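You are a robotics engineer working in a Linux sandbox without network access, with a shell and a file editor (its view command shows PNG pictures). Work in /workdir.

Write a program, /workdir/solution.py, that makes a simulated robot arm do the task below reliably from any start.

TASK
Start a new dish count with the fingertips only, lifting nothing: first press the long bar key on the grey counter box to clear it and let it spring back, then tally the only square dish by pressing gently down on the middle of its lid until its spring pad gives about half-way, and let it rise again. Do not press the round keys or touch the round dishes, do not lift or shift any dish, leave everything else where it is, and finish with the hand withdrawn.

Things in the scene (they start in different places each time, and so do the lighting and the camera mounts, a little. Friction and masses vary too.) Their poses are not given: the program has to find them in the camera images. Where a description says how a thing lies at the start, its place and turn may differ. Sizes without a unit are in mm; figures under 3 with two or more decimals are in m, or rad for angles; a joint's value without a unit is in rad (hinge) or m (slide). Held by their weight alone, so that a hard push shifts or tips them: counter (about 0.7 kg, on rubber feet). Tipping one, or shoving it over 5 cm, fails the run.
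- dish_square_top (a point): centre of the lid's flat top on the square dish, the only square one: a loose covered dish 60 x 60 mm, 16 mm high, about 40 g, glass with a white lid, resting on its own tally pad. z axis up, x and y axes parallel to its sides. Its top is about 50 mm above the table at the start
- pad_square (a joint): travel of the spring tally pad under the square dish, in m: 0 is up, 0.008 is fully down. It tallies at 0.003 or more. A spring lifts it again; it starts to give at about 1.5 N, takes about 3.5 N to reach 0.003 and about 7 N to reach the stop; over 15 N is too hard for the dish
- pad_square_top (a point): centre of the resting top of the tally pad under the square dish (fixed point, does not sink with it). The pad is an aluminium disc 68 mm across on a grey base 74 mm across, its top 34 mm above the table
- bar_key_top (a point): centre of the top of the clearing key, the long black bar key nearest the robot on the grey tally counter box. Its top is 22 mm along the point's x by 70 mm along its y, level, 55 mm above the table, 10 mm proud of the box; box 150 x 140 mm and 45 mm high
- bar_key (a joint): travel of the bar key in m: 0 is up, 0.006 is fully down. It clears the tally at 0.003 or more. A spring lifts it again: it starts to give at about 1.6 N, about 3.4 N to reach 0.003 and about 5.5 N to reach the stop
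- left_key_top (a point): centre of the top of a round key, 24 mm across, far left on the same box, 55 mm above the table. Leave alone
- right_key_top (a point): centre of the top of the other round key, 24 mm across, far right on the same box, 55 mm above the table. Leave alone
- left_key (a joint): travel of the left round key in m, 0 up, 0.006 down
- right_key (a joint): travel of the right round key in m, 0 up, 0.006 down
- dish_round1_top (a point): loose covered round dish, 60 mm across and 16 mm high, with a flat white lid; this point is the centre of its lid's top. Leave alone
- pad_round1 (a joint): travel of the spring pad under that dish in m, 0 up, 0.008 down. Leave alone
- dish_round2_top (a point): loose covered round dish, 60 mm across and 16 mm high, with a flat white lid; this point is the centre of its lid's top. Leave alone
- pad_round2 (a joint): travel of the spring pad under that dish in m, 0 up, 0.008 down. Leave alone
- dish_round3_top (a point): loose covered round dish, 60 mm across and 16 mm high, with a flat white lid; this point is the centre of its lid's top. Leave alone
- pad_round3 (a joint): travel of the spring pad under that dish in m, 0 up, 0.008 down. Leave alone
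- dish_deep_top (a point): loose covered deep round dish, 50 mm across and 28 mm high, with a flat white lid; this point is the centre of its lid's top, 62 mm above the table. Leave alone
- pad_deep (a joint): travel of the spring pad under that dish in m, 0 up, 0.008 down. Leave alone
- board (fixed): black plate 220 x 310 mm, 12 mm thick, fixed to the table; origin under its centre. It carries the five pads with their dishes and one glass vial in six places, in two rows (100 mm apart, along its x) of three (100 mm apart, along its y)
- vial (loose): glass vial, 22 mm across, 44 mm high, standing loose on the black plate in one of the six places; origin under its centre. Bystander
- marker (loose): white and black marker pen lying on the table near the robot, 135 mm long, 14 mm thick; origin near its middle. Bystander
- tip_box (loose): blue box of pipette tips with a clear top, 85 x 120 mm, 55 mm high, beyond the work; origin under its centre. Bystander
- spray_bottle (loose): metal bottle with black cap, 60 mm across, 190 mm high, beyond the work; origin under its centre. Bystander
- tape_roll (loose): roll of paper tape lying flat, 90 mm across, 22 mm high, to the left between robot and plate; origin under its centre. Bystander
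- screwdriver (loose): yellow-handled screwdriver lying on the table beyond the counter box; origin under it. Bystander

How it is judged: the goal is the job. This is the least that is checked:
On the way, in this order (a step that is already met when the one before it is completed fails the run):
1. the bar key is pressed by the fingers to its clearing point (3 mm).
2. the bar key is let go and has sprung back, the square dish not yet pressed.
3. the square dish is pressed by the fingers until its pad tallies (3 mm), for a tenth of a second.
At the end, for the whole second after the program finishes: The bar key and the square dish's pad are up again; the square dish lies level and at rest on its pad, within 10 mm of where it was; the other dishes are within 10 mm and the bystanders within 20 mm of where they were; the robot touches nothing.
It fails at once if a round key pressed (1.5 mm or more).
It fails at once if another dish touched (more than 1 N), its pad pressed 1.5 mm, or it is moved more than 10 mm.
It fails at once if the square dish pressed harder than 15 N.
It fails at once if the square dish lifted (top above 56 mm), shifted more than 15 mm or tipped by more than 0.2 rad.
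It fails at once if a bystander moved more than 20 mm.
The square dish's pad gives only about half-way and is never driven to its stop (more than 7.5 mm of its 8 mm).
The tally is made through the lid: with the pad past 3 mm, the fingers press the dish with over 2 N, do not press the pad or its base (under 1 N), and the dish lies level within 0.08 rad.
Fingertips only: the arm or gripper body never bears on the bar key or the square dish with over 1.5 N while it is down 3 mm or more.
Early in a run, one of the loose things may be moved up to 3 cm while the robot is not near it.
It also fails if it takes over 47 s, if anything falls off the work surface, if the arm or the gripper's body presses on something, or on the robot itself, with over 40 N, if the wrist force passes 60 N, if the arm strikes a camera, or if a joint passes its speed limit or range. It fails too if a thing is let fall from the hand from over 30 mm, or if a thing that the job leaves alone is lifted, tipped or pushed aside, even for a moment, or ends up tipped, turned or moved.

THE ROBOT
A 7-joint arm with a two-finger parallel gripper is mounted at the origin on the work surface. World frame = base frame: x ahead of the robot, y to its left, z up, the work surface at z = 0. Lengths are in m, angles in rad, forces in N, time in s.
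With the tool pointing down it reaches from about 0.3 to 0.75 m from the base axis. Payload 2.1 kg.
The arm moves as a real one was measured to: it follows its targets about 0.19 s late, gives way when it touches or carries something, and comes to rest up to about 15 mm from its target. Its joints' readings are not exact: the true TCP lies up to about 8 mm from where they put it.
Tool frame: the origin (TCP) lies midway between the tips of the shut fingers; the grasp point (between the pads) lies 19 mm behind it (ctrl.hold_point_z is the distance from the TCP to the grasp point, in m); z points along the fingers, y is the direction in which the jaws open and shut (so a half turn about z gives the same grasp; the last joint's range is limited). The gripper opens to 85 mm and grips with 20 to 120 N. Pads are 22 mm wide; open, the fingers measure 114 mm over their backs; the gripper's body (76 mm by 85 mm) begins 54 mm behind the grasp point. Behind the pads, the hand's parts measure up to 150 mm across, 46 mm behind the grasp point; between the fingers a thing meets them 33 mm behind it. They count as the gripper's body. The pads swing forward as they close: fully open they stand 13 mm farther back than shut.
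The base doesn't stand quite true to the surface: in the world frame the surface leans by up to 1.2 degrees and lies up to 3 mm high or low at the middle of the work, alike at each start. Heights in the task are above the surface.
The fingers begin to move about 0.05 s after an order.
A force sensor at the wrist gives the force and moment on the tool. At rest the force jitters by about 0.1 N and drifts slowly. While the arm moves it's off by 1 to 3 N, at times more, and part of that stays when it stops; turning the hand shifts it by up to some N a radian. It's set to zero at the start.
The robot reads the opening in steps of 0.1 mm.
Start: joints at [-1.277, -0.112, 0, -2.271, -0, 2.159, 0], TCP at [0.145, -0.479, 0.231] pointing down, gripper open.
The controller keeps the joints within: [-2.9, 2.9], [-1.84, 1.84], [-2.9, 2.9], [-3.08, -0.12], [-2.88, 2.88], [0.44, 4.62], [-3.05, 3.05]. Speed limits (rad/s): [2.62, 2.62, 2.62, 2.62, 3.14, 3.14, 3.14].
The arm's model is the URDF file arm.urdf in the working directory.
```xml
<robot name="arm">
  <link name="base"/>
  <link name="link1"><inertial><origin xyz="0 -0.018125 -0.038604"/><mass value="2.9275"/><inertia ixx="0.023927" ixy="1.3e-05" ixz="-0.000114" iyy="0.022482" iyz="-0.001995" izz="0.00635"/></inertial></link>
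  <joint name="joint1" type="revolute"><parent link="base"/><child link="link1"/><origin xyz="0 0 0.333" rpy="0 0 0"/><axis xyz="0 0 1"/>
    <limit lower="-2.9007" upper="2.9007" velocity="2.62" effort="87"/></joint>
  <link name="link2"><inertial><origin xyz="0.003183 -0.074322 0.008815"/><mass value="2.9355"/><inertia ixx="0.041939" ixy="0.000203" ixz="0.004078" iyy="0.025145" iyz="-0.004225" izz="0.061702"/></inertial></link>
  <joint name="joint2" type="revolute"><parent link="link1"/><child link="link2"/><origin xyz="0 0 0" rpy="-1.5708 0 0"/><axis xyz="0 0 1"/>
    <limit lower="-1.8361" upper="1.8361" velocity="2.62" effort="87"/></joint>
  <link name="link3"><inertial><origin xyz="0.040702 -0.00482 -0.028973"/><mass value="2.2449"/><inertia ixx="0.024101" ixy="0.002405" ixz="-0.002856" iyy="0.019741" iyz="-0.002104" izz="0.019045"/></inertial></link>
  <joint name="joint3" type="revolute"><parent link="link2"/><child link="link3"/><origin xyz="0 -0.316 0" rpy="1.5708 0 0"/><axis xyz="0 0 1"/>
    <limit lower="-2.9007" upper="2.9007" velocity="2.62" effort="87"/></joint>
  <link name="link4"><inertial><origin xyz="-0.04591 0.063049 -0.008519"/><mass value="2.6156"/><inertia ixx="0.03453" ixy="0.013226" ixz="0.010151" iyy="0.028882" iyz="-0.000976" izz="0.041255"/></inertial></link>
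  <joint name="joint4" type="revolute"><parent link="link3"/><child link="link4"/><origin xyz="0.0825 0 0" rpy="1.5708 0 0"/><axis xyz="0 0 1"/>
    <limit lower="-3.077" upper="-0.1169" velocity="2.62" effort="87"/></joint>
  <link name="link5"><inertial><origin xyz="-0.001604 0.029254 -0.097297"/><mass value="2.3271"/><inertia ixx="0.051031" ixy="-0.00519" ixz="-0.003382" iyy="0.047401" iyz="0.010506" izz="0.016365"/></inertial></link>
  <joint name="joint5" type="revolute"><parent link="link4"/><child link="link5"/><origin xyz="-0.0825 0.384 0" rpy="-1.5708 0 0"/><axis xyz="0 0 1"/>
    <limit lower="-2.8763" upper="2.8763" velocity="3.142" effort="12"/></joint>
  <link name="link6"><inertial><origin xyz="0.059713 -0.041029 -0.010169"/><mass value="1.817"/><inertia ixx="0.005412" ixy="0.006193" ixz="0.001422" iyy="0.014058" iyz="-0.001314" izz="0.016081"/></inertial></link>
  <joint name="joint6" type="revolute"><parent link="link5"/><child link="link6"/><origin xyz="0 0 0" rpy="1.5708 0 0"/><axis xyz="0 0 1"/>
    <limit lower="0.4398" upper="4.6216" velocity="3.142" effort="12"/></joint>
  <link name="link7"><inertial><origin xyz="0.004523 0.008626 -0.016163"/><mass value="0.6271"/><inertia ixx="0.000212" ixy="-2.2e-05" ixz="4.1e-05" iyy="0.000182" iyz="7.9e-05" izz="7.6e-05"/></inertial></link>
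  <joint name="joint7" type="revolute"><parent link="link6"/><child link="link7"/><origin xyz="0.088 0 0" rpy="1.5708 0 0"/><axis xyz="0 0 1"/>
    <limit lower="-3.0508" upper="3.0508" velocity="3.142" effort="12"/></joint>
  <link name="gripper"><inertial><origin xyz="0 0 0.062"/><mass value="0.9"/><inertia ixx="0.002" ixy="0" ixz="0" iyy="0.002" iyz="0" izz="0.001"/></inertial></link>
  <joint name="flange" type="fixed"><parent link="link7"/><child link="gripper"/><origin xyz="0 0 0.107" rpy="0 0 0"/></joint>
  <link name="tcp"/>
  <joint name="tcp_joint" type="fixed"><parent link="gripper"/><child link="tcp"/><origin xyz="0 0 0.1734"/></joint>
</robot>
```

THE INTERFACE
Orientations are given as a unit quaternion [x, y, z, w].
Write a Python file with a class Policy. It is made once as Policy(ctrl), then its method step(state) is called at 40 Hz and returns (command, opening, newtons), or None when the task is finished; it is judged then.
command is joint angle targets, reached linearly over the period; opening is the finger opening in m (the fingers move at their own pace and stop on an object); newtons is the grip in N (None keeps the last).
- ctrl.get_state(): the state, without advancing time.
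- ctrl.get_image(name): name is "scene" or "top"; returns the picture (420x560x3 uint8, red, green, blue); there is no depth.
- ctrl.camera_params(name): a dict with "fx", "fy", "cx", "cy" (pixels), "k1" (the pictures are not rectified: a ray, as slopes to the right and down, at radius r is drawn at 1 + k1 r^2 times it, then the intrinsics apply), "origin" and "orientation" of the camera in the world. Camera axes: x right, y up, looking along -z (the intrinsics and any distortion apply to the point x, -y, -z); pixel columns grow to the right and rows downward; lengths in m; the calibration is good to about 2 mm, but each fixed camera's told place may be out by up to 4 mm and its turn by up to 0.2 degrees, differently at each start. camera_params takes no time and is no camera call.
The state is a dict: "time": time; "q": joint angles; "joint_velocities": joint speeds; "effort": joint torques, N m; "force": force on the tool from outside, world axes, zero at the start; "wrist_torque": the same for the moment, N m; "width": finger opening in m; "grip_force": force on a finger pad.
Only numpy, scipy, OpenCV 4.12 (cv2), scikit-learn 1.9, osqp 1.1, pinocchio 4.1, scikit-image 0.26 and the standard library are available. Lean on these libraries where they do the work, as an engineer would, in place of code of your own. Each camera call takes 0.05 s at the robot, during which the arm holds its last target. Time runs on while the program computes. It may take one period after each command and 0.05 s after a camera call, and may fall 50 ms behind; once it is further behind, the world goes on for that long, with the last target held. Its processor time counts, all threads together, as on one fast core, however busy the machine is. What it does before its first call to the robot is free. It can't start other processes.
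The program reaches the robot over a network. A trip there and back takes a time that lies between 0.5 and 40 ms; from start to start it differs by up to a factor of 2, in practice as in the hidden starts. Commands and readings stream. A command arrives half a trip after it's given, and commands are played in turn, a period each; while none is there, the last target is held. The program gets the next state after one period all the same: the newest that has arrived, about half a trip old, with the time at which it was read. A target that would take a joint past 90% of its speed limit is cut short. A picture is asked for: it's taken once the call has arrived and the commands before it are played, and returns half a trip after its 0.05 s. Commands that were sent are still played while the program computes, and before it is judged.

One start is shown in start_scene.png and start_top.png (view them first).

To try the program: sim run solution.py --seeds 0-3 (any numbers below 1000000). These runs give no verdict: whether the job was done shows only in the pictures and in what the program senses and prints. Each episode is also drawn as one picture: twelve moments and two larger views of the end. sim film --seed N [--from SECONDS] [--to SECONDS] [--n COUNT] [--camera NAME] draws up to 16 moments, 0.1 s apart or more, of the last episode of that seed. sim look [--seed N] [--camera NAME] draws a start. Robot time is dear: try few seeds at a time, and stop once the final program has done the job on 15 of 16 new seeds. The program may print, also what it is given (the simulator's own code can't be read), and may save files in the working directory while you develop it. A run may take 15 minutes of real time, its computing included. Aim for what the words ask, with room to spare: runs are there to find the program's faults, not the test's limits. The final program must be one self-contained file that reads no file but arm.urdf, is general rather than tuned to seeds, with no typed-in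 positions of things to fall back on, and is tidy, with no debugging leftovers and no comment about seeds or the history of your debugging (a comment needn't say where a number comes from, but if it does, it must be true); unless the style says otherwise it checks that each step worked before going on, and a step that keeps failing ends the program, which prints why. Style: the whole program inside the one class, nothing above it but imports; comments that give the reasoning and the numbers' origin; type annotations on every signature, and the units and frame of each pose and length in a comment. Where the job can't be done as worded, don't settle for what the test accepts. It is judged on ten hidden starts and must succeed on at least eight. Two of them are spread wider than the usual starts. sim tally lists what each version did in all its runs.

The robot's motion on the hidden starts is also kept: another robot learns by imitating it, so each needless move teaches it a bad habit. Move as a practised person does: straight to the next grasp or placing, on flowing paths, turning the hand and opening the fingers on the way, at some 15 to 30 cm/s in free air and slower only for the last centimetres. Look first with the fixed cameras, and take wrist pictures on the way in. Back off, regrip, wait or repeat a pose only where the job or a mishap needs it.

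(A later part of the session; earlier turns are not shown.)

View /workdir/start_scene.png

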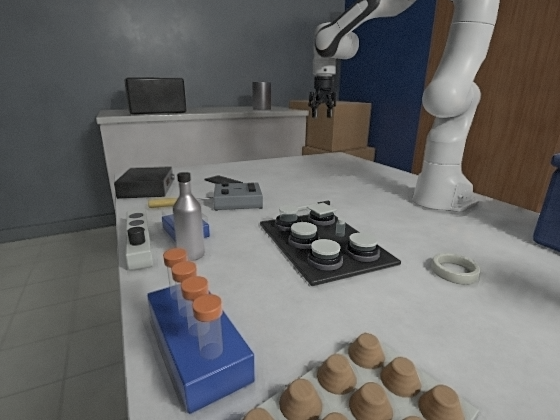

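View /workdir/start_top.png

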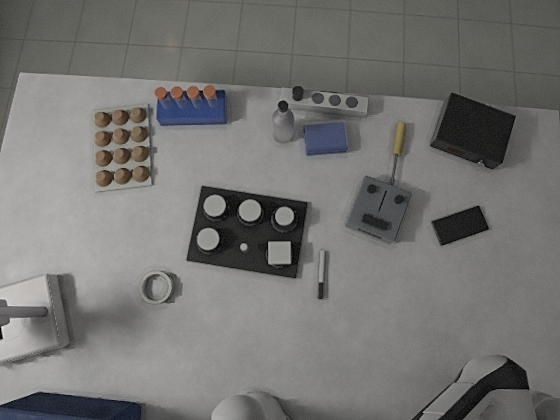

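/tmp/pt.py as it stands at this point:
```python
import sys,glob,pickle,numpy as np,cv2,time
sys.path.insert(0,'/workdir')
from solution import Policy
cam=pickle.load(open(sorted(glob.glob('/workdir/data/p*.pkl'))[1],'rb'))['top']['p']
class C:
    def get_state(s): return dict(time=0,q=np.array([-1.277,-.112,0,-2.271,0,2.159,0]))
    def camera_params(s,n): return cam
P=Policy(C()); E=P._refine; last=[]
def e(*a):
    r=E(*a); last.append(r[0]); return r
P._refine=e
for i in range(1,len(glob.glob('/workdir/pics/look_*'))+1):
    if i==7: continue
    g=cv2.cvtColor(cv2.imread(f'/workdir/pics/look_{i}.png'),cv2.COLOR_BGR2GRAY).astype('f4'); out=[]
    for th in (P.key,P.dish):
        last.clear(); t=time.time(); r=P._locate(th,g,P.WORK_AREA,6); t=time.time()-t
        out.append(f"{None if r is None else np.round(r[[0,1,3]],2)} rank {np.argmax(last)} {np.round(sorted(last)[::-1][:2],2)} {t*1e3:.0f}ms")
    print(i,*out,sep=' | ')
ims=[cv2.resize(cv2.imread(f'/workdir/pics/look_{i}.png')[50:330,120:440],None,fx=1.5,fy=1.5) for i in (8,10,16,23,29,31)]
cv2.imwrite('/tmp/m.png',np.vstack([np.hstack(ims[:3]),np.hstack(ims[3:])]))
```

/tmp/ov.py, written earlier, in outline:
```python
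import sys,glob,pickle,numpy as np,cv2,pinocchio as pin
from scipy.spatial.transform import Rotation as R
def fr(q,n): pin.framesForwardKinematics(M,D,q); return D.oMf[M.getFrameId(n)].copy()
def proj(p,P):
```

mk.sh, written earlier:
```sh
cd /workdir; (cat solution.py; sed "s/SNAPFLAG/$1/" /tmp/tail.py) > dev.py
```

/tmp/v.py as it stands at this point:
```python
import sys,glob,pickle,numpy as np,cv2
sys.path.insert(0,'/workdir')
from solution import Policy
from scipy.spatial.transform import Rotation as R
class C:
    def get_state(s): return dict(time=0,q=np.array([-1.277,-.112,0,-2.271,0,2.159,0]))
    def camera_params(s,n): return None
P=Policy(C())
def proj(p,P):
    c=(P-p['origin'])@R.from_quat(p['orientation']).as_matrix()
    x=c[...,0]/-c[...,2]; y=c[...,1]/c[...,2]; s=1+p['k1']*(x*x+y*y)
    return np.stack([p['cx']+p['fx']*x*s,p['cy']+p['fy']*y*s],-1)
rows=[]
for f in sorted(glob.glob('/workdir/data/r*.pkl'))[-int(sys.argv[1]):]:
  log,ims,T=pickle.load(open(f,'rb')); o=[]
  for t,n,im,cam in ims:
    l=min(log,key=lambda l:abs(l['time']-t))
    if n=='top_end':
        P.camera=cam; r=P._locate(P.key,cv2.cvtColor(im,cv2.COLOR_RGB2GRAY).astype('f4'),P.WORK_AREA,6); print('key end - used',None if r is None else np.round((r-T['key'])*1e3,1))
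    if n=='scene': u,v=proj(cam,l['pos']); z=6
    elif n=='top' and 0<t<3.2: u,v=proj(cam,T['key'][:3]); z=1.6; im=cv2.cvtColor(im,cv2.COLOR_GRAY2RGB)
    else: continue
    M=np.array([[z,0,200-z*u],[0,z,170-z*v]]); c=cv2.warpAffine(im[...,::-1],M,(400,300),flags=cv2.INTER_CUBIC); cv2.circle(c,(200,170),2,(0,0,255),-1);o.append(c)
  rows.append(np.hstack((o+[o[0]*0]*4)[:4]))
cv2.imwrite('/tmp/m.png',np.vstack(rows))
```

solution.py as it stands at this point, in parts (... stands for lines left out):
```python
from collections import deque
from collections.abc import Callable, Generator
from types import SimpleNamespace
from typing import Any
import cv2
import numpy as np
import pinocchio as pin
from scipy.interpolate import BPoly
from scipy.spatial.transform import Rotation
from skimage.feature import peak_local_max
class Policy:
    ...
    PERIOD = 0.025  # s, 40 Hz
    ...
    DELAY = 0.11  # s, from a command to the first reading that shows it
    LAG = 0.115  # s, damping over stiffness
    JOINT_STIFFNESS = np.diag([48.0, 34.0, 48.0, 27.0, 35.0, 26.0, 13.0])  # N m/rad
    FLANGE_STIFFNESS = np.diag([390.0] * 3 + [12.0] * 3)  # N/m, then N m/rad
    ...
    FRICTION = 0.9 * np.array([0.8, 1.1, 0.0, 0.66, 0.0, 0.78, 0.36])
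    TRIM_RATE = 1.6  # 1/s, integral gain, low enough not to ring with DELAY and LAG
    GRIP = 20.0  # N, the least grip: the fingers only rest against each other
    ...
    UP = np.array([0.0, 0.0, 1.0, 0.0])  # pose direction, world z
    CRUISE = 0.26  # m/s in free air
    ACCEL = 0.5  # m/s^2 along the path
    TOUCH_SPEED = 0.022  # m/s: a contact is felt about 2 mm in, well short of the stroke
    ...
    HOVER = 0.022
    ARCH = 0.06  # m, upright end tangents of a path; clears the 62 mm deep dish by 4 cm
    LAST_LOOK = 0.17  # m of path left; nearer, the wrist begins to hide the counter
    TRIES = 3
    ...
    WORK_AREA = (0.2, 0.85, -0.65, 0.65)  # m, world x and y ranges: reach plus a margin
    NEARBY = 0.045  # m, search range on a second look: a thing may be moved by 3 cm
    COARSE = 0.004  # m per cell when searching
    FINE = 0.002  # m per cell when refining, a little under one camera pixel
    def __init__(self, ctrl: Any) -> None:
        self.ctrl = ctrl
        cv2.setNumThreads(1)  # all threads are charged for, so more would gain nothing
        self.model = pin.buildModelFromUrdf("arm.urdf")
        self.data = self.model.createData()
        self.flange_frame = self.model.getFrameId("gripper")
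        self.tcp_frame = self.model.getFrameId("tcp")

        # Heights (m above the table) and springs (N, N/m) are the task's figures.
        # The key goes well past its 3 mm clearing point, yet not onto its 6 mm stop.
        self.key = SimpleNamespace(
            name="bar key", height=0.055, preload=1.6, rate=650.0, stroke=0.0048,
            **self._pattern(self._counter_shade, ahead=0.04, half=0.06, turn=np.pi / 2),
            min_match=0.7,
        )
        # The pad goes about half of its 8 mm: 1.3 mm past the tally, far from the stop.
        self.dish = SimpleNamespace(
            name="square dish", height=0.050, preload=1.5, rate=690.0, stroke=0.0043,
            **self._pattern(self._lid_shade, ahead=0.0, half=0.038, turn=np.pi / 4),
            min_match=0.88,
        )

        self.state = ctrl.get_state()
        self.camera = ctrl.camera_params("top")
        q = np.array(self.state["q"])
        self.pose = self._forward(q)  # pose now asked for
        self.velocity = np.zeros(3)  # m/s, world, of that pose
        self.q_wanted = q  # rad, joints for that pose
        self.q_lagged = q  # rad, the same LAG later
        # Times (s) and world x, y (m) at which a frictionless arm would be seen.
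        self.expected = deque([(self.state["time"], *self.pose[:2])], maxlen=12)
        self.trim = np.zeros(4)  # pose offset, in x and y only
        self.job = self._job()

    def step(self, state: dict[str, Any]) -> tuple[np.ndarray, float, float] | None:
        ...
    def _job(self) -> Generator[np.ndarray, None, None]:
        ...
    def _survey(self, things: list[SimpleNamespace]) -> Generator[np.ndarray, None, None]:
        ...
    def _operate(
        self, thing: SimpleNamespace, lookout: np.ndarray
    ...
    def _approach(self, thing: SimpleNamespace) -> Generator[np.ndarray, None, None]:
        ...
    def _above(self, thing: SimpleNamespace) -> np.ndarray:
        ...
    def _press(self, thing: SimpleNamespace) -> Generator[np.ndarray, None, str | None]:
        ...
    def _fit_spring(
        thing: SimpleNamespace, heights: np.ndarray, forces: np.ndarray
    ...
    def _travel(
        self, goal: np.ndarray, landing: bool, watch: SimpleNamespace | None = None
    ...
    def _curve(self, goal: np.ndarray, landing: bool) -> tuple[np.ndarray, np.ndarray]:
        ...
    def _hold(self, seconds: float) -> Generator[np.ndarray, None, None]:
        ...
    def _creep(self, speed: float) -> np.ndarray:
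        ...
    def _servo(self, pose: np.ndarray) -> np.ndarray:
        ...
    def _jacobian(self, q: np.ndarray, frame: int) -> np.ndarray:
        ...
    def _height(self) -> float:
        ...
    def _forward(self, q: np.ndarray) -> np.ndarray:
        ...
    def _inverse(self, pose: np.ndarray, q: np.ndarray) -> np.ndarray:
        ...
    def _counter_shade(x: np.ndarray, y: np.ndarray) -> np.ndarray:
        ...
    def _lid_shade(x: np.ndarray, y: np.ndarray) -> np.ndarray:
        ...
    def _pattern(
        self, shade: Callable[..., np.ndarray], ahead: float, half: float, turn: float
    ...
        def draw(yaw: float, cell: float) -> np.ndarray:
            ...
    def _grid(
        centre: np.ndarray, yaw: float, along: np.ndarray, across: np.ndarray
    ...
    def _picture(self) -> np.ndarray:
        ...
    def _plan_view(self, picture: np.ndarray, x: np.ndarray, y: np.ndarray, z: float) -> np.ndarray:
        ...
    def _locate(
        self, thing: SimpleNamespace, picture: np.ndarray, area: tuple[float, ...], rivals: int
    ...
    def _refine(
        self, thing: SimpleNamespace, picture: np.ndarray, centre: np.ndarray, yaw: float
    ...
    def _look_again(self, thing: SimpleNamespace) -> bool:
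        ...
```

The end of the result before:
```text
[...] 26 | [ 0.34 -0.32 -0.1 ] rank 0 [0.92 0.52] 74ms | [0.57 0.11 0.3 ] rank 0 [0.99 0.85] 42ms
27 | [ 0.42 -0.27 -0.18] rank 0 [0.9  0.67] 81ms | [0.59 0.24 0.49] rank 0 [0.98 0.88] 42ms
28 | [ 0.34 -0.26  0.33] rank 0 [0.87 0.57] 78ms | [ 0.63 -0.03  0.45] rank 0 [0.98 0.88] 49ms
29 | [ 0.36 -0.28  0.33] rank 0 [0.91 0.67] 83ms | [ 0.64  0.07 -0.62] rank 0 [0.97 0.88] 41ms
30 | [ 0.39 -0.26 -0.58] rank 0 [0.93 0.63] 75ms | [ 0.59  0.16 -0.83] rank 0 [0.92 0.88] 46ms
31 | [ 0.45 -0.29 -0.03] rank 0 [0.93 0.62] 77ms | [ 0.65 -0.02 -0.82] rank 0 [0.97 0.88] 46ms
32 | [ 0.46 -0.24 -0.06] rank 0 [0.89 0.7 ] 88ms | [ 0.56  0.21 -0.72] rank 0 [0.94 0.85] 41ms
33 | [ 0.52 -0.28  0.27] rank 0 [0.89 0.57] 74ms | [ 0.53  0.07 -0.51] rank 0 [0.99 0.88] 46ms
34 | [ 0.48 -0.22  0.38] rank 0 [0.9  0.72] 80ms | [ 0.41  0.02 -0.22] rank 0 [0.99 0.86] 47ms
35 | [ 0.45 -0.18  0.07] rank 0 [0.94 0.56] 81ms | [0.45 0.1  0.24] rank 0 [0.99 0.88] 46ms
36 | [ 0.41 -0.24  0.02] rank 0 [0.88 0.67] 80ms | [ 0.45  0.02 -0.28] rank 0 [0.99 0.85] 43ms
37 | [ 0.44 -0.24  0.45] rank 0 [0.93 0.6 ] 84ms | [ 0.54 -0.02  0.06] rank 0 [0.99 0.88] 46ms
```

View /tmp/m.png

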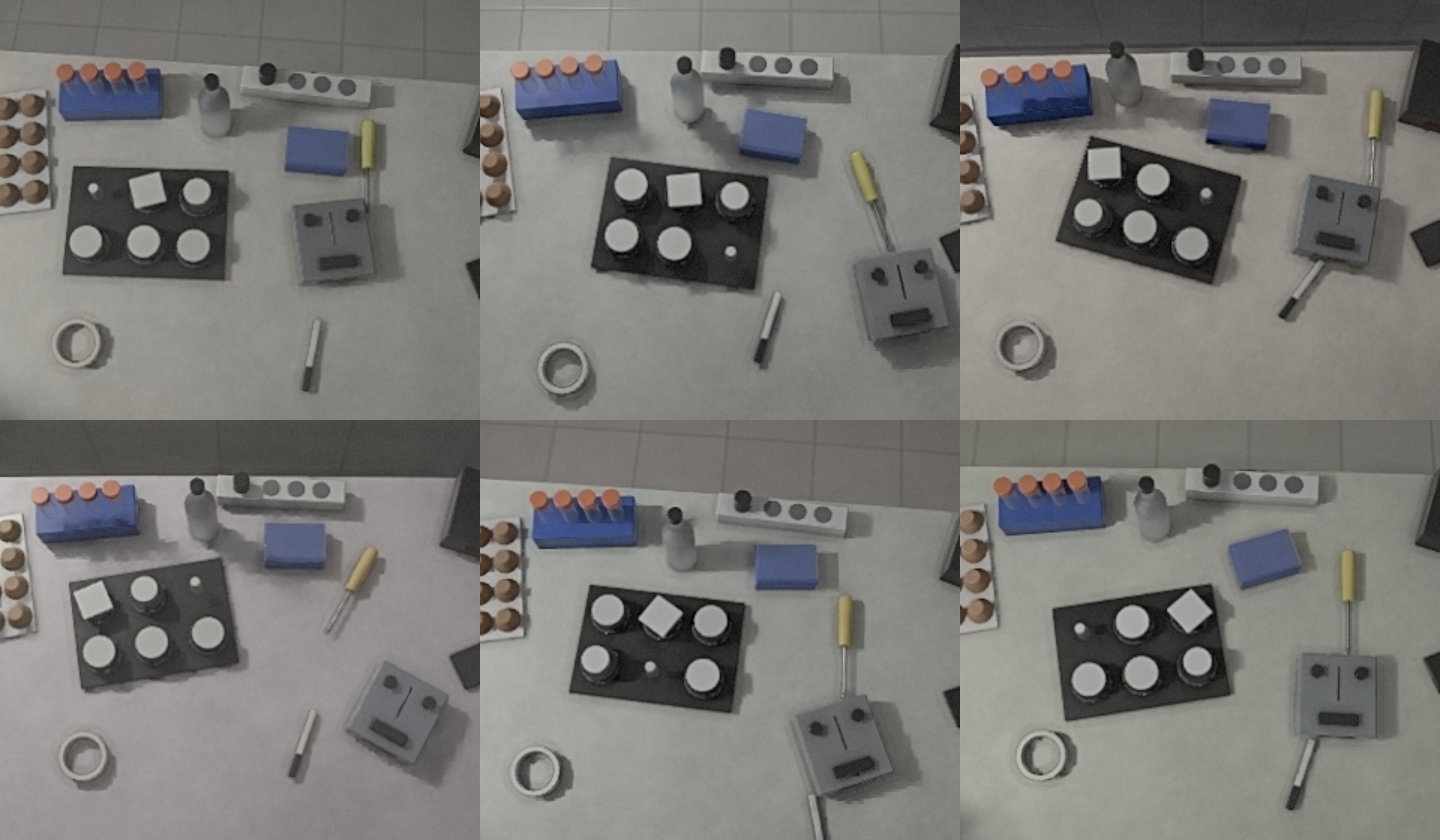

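```bash
cd /workdir; for h in 0.032 0.034; do sed -i -E "s/ahead=0.0, half=0.0[0-9]+/ahead=0.0, half=$h/" solution.py; echo $h; python3 /tmp/pt.py | cut -d'|' -f3 | awk -F'rank' '{print $2}' | sort | awk '{printf "%s %s %s; ",$1,$2,$3}'; echo; done
```

```text
0.032
0 [0.93 0.8; 0 [0.94 0.81]; 0 [0.96 0.8; 0 [0.96 0.8; 0 [0.96 0.8; 0 [0.96 0.8; 0 [0.96 0.81]; 0 [0.96 0.81]; 0 [0.96 0.81]; 0 [0.96 0.81]; 0 [0.96 0.81]; 0 [0.97 0.8; 0 [0.97 0.8; 0 [0.97 0.8; 0 [0.97 0.8; 0 [0.97 0.8; 0 [0.97 0.81]; 0 [0.97 0.81]; 0 [0.97 0.81]; 0 [0.97 0.81]; 0 [0.97 0.81]; 0 [0.98 0.8; 0 [0.98 0.8; 0 [0.98 0.8; 0 [0.98 0.8; 0 [0.98 0.8; 0 [0.98 0.8; 0 [0.98 0.8; 0 [0.98 0.8; 0 [0.98 0.8; 0 [0.98 0.81]; 0 [0.99 0.8; 0 [0.99 0.8; 0 [0.99 0.8; 0 [0.99 0.8; 0 [0.99 0.81]; 
0.034
0 [0.94 0.84]; 0 [0.96 0.82]; 0 [0.96 0.84]; 0 [0.96 0.84]; 0 [0.97 0.84]; 0 [0.98 0.83]; 0 [0.98 0.83]; 0 [0.98 0.83]; 0 [0.98 0.83]; 0 [0.98 0.83]; 0 [0.98 0.84]; 0 [0.98 0.84]; 0 [0.98 0.84]; 0 [0.98 0.84]; 0 [0.98 0.84]; 0 [0.99 0.82]; 0 [0.99 0.82]; 0 [0.99 0.82]; 0 [0.99 0.82]; 0 [0.99 0.82]; 0 [0.99 0.82]; 0 [0.99 0.82]; 0 [0.99 0.82]; 0 [0.99 0.82]; 0 [0.99 0.82]; 0 [0.99 0.82]; 0 [0.99 0.83]; 0 [0.99 0.83]; 0 [0.99 0.83]; 0 [0.99 0.83]; 0 [0.99 0.83]; 0 [0.99 0.83]; 0 [0.99 0.83]; 0 [0.99 0.84]; 0 [0.99 0.84]; 0 [0.99 0.84];
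```

```bash
cd /workdir; sed -i 's/min_match=0.7,/min_match=0.78,/' solution.py; sh /tmp/mk.sh True; sim run dev.py --seeds 3-6 | grep -v drawn; cat > /tmp/ov2.py <<'E'
import sys; sys.path.insert(0,'/tmp')
from ov import *
o=[];o2=[]
for f in sorted(glob.glob('/workdir/data/r*.pkl'))[-int(sys.argv[1]):]:
    log,ims,T=pickle.load(open(f,'rb')); S=[i for i in ims if i[1]=='scene']
    for (t,n,im,cam),k,sz,out in ((S[-1],'dish',[.03,.03,0],o),(S[0],'key',[.011,.035,0],o2)):
        l=min(log,key=lambda l:abs(l['time']-t)); X=fr(l['q'],'tcp'); c=np.r_[T[k][:2],X.translation[2]]
        lid=sq*sz@R.from_euler('z',T[k][3]).as_matrix().T+c
        out.append(crop(im,cam,X.translation,8,[(sq*[.011,.0075,0]@X.rotation.T+X.translation,(0,0,255)),(lid,(0,255,0))]))
        print(k,np.round(T[k][:2],3),np.round((X.translation-T[k][:3])*1e3,1))
cv2.imwrite('/tmp/m.png',np.vstack([np.hstack(o),np.hstack(o2)]))
E
python3 /tmp/ov2.py 4
```

View /tmp/m.png

```text
seed 3: ran (20.06 s)
  peaks (forces smoothed over 0.04 s; joint_speed as a share of its limit): {'wrist_N': 7.35, 'joint_speed': 0.24}
  printed:
      t=0.00 bar key [ 0.4359 -0.2758  0.055  -0.2307]
      t=0.00 square dish [ 0.5754 -0.0152  0.05   -0.5645]
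      t=1.24 bar key [ 0.4358 -0.2759  0.055  -0.229 ]
    bar key: down 0.9 mm with 6.4 N
    The bar key did not give as its spring should.
      t=7.21 bar key [ 0.4567 -0.2842  0.055  -0.2272]
      t=8.51 bar key [ 0.4567 -0.2842  0.055  -0.2275]
    bar key: down 4.9 mm with 4.4 N
      t=11.46 square dish [ 0.5753 -0.0152  0.05   -0.5642]
    square dish: down 3.9 mm with 4.4 N
seed 4: ran (13.27 s)
  peaks (forces smoothed over 0.04 s; joint_speed as a share of its limit): {'wrist_N': 4.63, 'joint_speed': 0.29}
  printed:
      t=0.00 bar key [ 0.4003 -0.2314  0.055  -0.2278]
      t=0.00 square dish [ 0.4338  0.1817  0.05   -0.3464]
      t=1.23 bar key [ 0.4002 -0.2316  0.055  -0.2258]
    bar key: down 4.8 mm with 4.4 N
      t=4.19 square dish [ 0.4338  0.1817  0.05   -0.3475]
    square dish: down 4.1 mm with 4.4 N
seed 5: ran (13.49 s)
  peaks (forces smoothed over 0.04 s; joint_speed as a share of its limit): {'wrist_N': 4.67, 'joint_speed': 0.25}
  printed:
      t=0.00 bar key [ 0.4941 -0.3152  0.055   0.1251]
      t=0.00 square dish [0.5263 0.1404 0.05   0.5328]
      t=1.33 bar key [ 0.4939 -0.3154  0.055   0.1267]
    bar key: down 4.6 mm with 4.4 N
      t=4.27 square dish [0.5263 0.1404 0.05   0.5326]
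    square dish: down 4.0 mm with 4.2 N
seed 6: ran (13.01 s)
  peaks (forces smoothed over 0.04 s; joint_speed as a share of its limit): {'wrist_N': 4.85, 'joint_speed': 0.23}
  printed:
      t=0.00 bar key [ 0.5363 -0.2913  0.055   0.4376]
      t=0.00 square dish [ 0.6106 -0.0208  0.05   -0.1372]
      t=1.52 bar key [ 0.5363 -0.2916  0.055   0.4393]
    bar key: down 4.7 mm with 4.5 N
      t=4.47 square dish [ 0.6106 -0.0208  0.05   -0.1373]
    square dish: down 4.2 mm with 4.3 N
4 run
dish [0.434 0.182] [ 1.9  0.4 -8. ]
key [ 0.4   -0.231] [ 0.1 -1.5 -1.3]
dish [0.526 0.14 ] [ 1.9 -0.7 -6. ]
key [ 0.494 -0.315] [-0.5 -1.6  1.4]
dish [ 0.611 -0.021] [ 1.8 -1.  -2.7]
key [ 0.536 -0.291] [-0.2 -1.6  0.9]
dish [ 0.575 -0.015] [ 1.6 -1.3 -3.1]
key [ 0.457 -0.284] [-21.1   6.9  -5.5]
```

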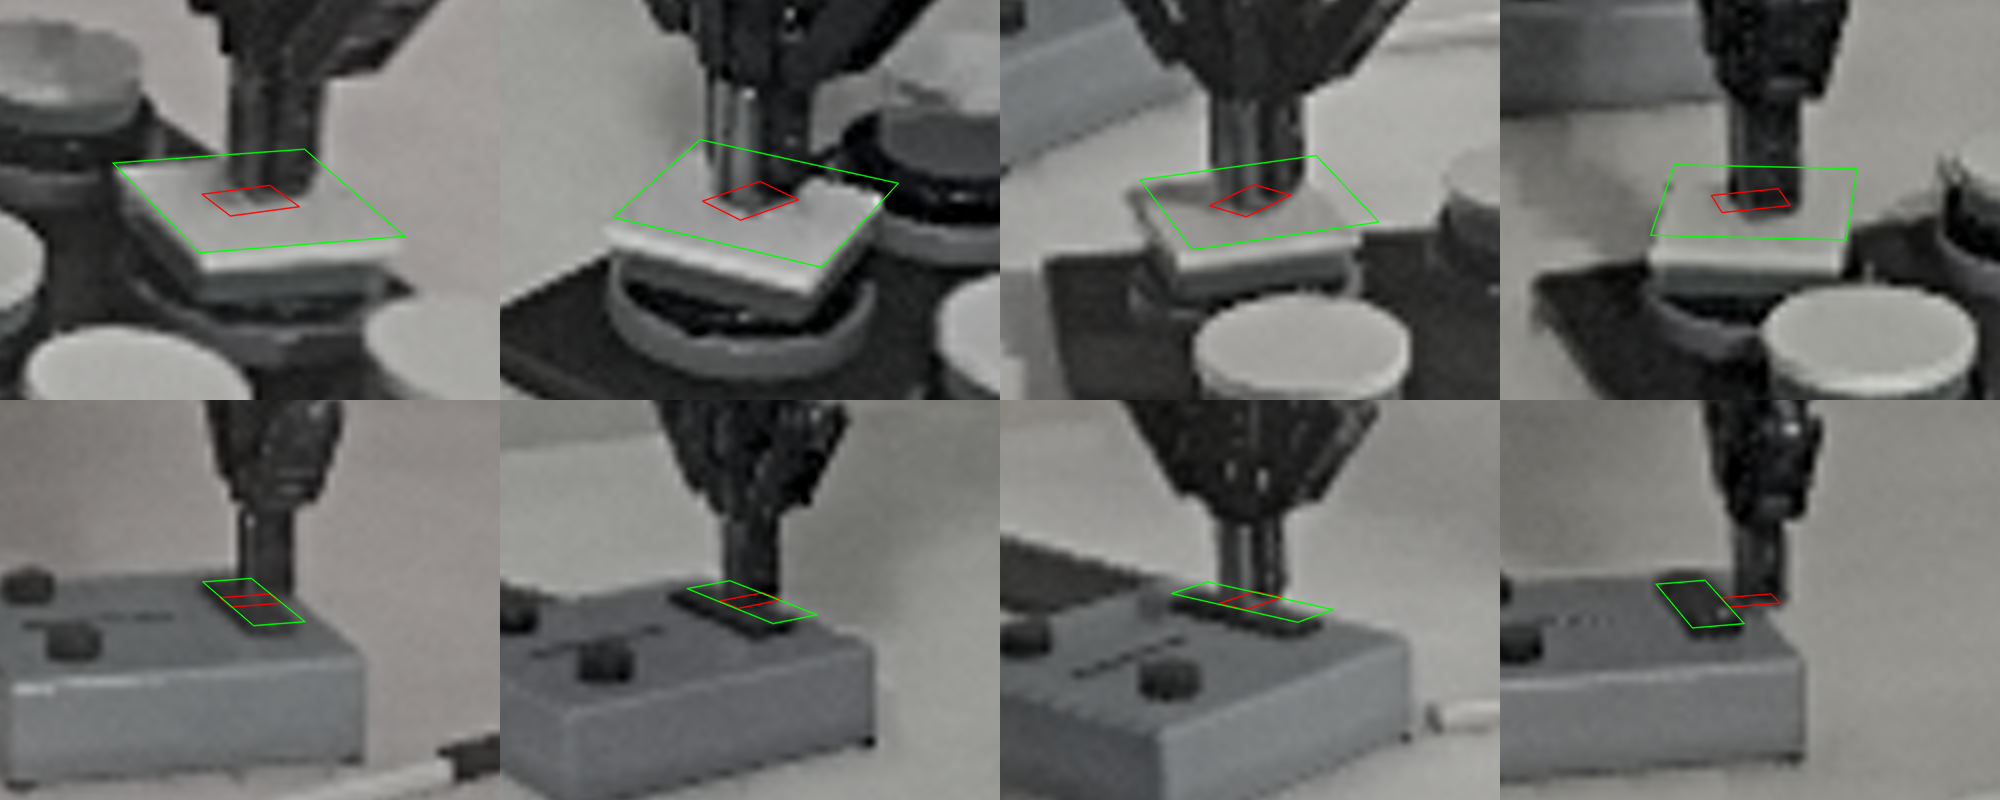

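```bash
cd /workdir; sim film --seed 3 --from 1.2 --to 2.7 --n 16 --camera scene; python3 - <<'E'
import cv2,glob,numpy as np,pickle,os
f=max(glob.glob('/workdir/pics/part_*_3.png'),key=os.path.getmtime); im=cv2.imread(f)
T=[cv2.resize(im[r*225+50:r*225+135,c*300+80:c*300+200],None,fx=3,fy=3) for r in range(4) for c in range(4)]
cv2.imwrite('/tmp/m.png',np.vstack([np.hstack(T[i:i+4]) for i in range(0,16,4)]))
log,ims,K=pickle.load(open(sorted(glob.glob('/workdir/data/r*.pkl'))[-1],'rb'))
for l in log[40:100:4]: print(round(l['time'],2),np.round(l['pos'],3),round(np.linalg.norm(l['pos']-[.436,-.276,.055]),3))
E
cat > /tmp/tail2.py <<'E'


import pickle, time
Base = Policy
class Policy(Base):
    tilt=0.
    def _job(s):
        yield from s._survey([s.dish])
        g=s.dish.pose.copy(); g[2]=.075; g[3]=-np.pi/2
        s.z0=s.pose[:2].copy(); s.g=g
        mid=g.copy(); mid[2]=.16
        yield from s._travel(mid,False)
        for k in range(50):
            u=(1-np.cos(np.pi*(k+1)/50))/2; s.tilt=.75*u
            yield s._servo(mid+(g-mid)*u)
        yield from s._hold(.5)
        pickle.dump((s.state,s.dish.pose,{n:(s.ctrl.get_image(n),s.ctrl.camera_params(n)) for n in('top','scene')}),open(f'data/c{time.time_ns()}.pkl','wb'))
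    def _forward(s,q):
        return super()._forward(q)
    def _inverse(s,pose,q):
        turn=(Rotation.from_euler('x',s.tilt)*Rotation.from_euler("xz",[np.pi,pose[3]])).as_matrix()
        for _ in range(3):
            pin.framesForwardKinematics(s.model,s.data,q); tcp=s.data.oMf[s.tcp_frame]
            e=np.append(pose[:3]-tcp.translation,pin.log3(turn@tcp.rotation.T)); J=s._jacobian(q,s.tcp_frame); J[:,2]=0
            q=q+np.linalg.lstsq(J,e,rcond=None)[0]
        return q
E
cat solution.py /tmp/tail2.py > calib.py; sim run calib.py --seeds 4-6 | grep -v drawn
cat > /tmp/ov3.py <<'E'
import sys; sys.path.insert(0,'/tmp')
from ov import *
o=[];o2=[]
for f in sorted(glob.glob('/workdir/data/c*.pkl')):
    st,p,I=pickle.load(open(f,'rb')); X=fr(st['q'],'tcp'); print(p,X.translation-p[:3])
    lid=sq*.03@R.from_euler('z',p[3]).as_matrix().T+p[:3]
    side=np.array([[0,1,0],[0,-1,0],[0,-1,-5],[0,1,-5.]])*.0075
    for n,out in(('top',o),('scene',o2)):
        out.append(crop(*I[n],X.translation,10,[(sq*[.011,.0075,0]@X.rotation.T+X.translation,(0,0,255)),(side@X.rotation.T+X.translation,(255,100,0)),(lid,(0,255,0))]))
cv2.imwrite('/tmp/m2.png',np.vstack([np.hstack(o),np.hstack(o2)]))
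E
python3 /tmp/ov3.py
```

View /tmp/m.png

View /tmp/m2.png

```text
picture: /workdir/pics/part_2_3.png
1.07 [ 0.257 -0.4    0.182] 0.252
1.17 [ 0.278 -0.385  0.176] 0.227
1.35 [ 0.314 -0.358  0.165] 0.184
1.45 [ 0.33  -0.346  0.16 ] 0.164
1.55 [ 0.342 -0.337  0.155] 0.15
1.65 [ 0.357 -0.327  0.151] 0.134
1.75 [ 0.375 -0.314  0.145] 0.116
1.85 [ 0.392 -0.301  0.138] 0.097
1.95 [ 0.408 -0.289  0.13 ] 0.081
2.05 [ 0.421 -0.28   0.121] 0.068
2.15 [ 0.429 -0.274  0.11 ] 0.055
2.25 [ 0.434 -0.272  0.098] 0.044
2.35 [ 0.435 -0.272  0.088] 0.033
2.45 [ 0.435 -0.273  0.079] 0.024
2.55 [ 0.435 -0.274  0.074] 0.019
seed 4: ran (6.75 s)
  peaks (forces smoothed over 0.04 s; joint_speed as a share of its limit): {'wrist_N': 0.9, 'joint_speed': 0.58}
seed 5: ran (6.77 s)
  peaks (forces smoothed over 0.04 s; joint_speed as a share of its limit): {'wrist_N': 0.93, 'joint_speed': 0.47}
seed 6: ran (6.52 s)
  peaks (forces smoothed over 0.04 s; joint_speed as a share of its limit): {'wrist_N': 0.96, 'joint_speed': 0.33}
3 run
[ 0.61060761 -0.02083145  0.05       -0.13722677] [ 0.00441158 -0.00044164  0.01814325]
[0.5262779  0.14043684 0.05       0.53277669] [0.00328297 0.00015965 0.01902321]
[ 0.4338157   0.18170728  0.05       -0.34639341] [ 0.00346575 -0.00011572  0.01918586]
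```

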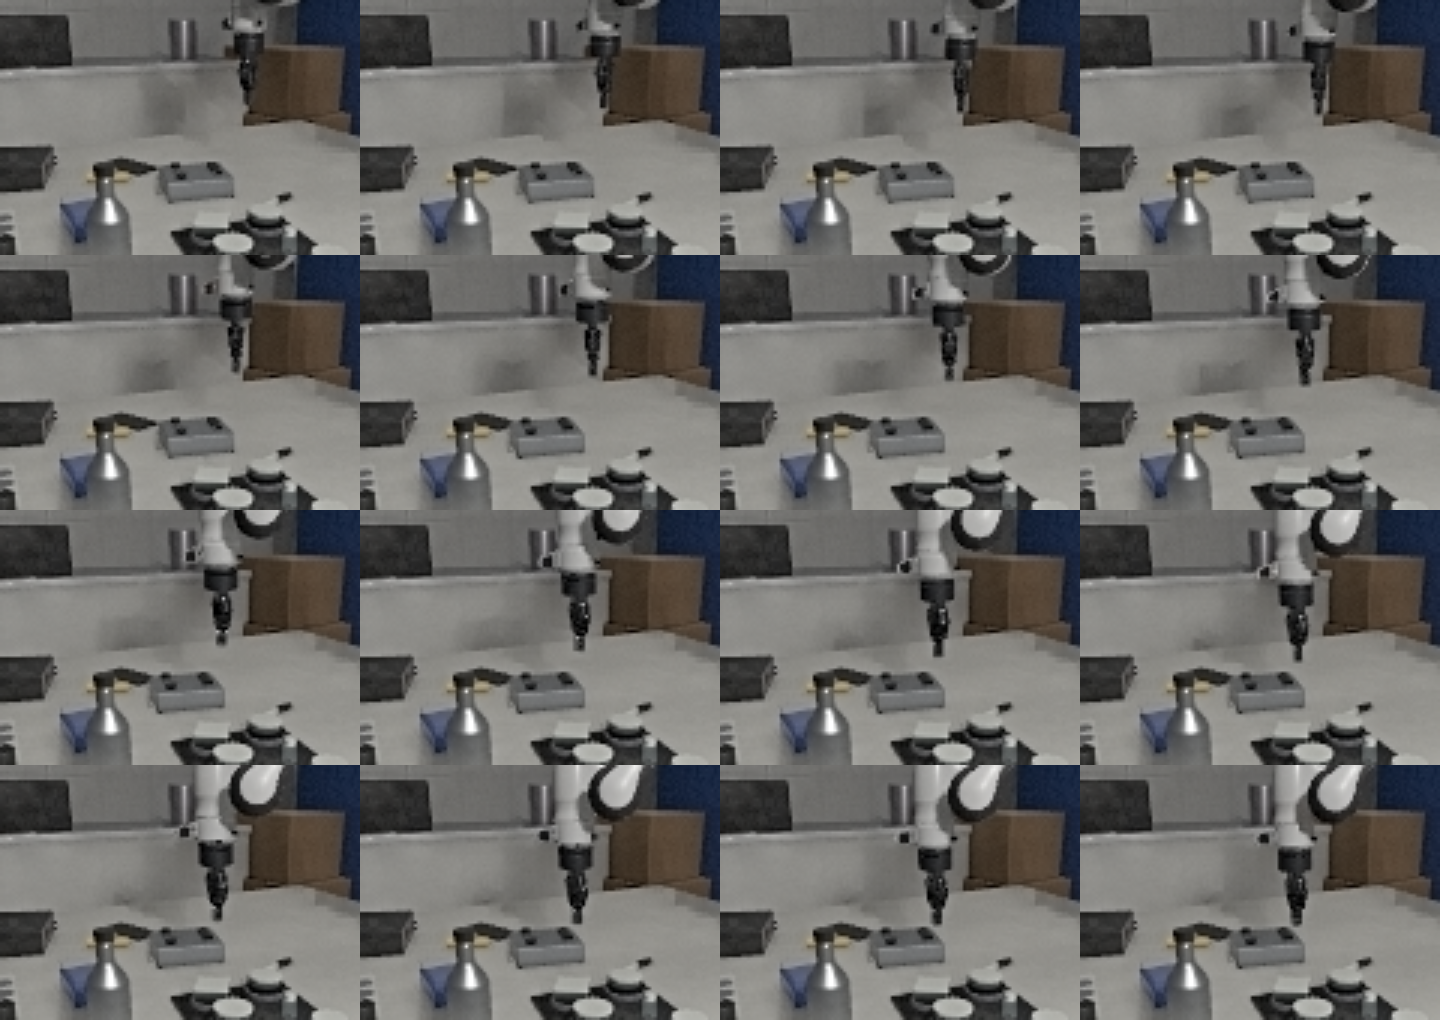

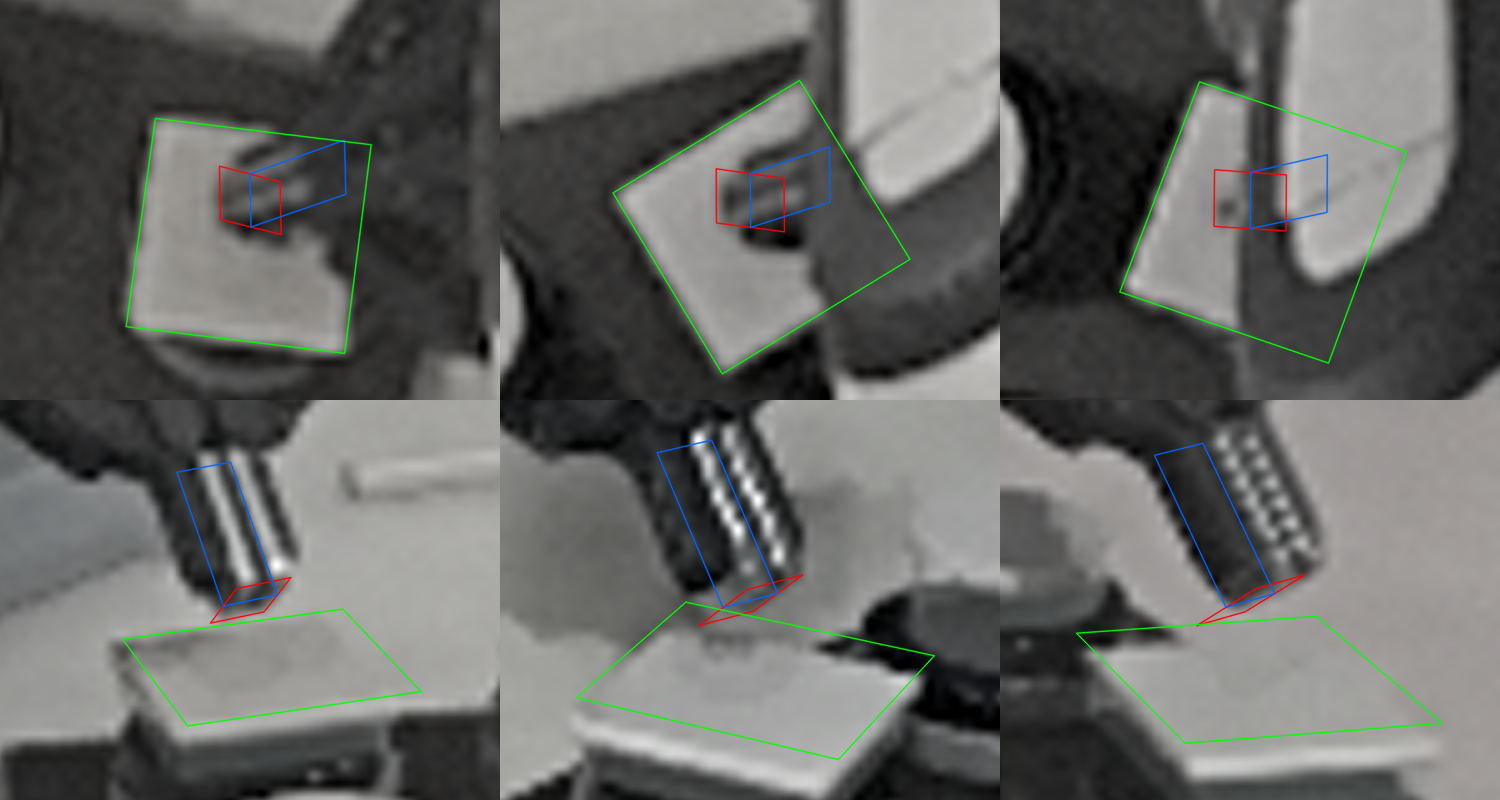

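```bash
cd /workdir; sim film --seed 1 --from 5.0 --to 6.5 --n 16 --camera scene; python3 - <<'E'
import cv2,glob,numpy as np,pickle,os
f=max(glob.glob('/workdir/pics/part_*_1.png'),key=os.path.getmtime); im=cv2.imread(f)
T=[cv2.resize(im[r*225+50:r*225+135,c*300+80:c*300+200],None,fx=3,fy=3) for r in range(4) for c in range(4)]
cv2.imwrite('/tmp/m.png',np.vstack([np.hstack(T[i:i+4]) for i in range(0,16,4)]))
print([int(np.abs(a[150:200,90:150].astype(int)-T[0][150:200,90:150]).mean()) for a in T])
log,ims,K=pickle.load(open(sorted(glob.glob('/workdir/data/r*.pkl'))[1],'rb'));k=K['key'];print(k)
c=np.r_[k[:2]+.045*np.array([np.cos(k[3]),np.sin(k[3])]),0]
for l in log[::4]:
  if 5<l['time']<6.6: print(round(l['time'],2),np.round(l['pos'],3),round(np.linalg.norm(l['pos']-k[:3]),3),round(np.linalg.norm(l['pos']-c),3))
E
```

View /tmp/m.png

```text
picture: /workdir/pics/part_3_1.png
[0, 0, 0, 0, 0, 0, 0, 0, 1, 1, 1, 1, 0, 0, 0, 0]
[ 0.44149618 -0.25686741  0.055       0.14488646]
5.05 [ 0.442 -0.256  0.065] 0.01 0.079
5.15 [ 0.442 -0.256  0.07 ] 0.015 0.083
5.25 [ 0.442 -0.253  0.081] 0.026 0.092
5.35 [ 0.443 -0.246  0.095] 0.041 0.104
5.45 [ 0.444 -0.231  0.108] 0.059 0.118
5.55 [ 0.444 -0.207  0.119] 0.081 0.133
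5.65 [ 0.442 -0.179  0.125] 0.105 0.151
5.75 [ 0.439 -0.15   0.129] 0.13 0.17
5.85 [ 0.434 -0.123  0.131] 0.154 0.189
5.95 [ 0.43  -0.097  0.131] 0.177 0.209
6.05 [ 0.426 -0.072  0.132] 0.201 0.23
6.15 [ 0.423 -0.046  0.133] 0.225 0.251
6.25 [ 0.42  -0.021  0.133] 0.25 0.274
6.35 [0.417 0.005 0.133] 0.274 0.296
6.45 [0.413 0.031 0.132] 0.299 0.319
6.55 [0.41  0.057 0.13 ] 0.324 0.342
```

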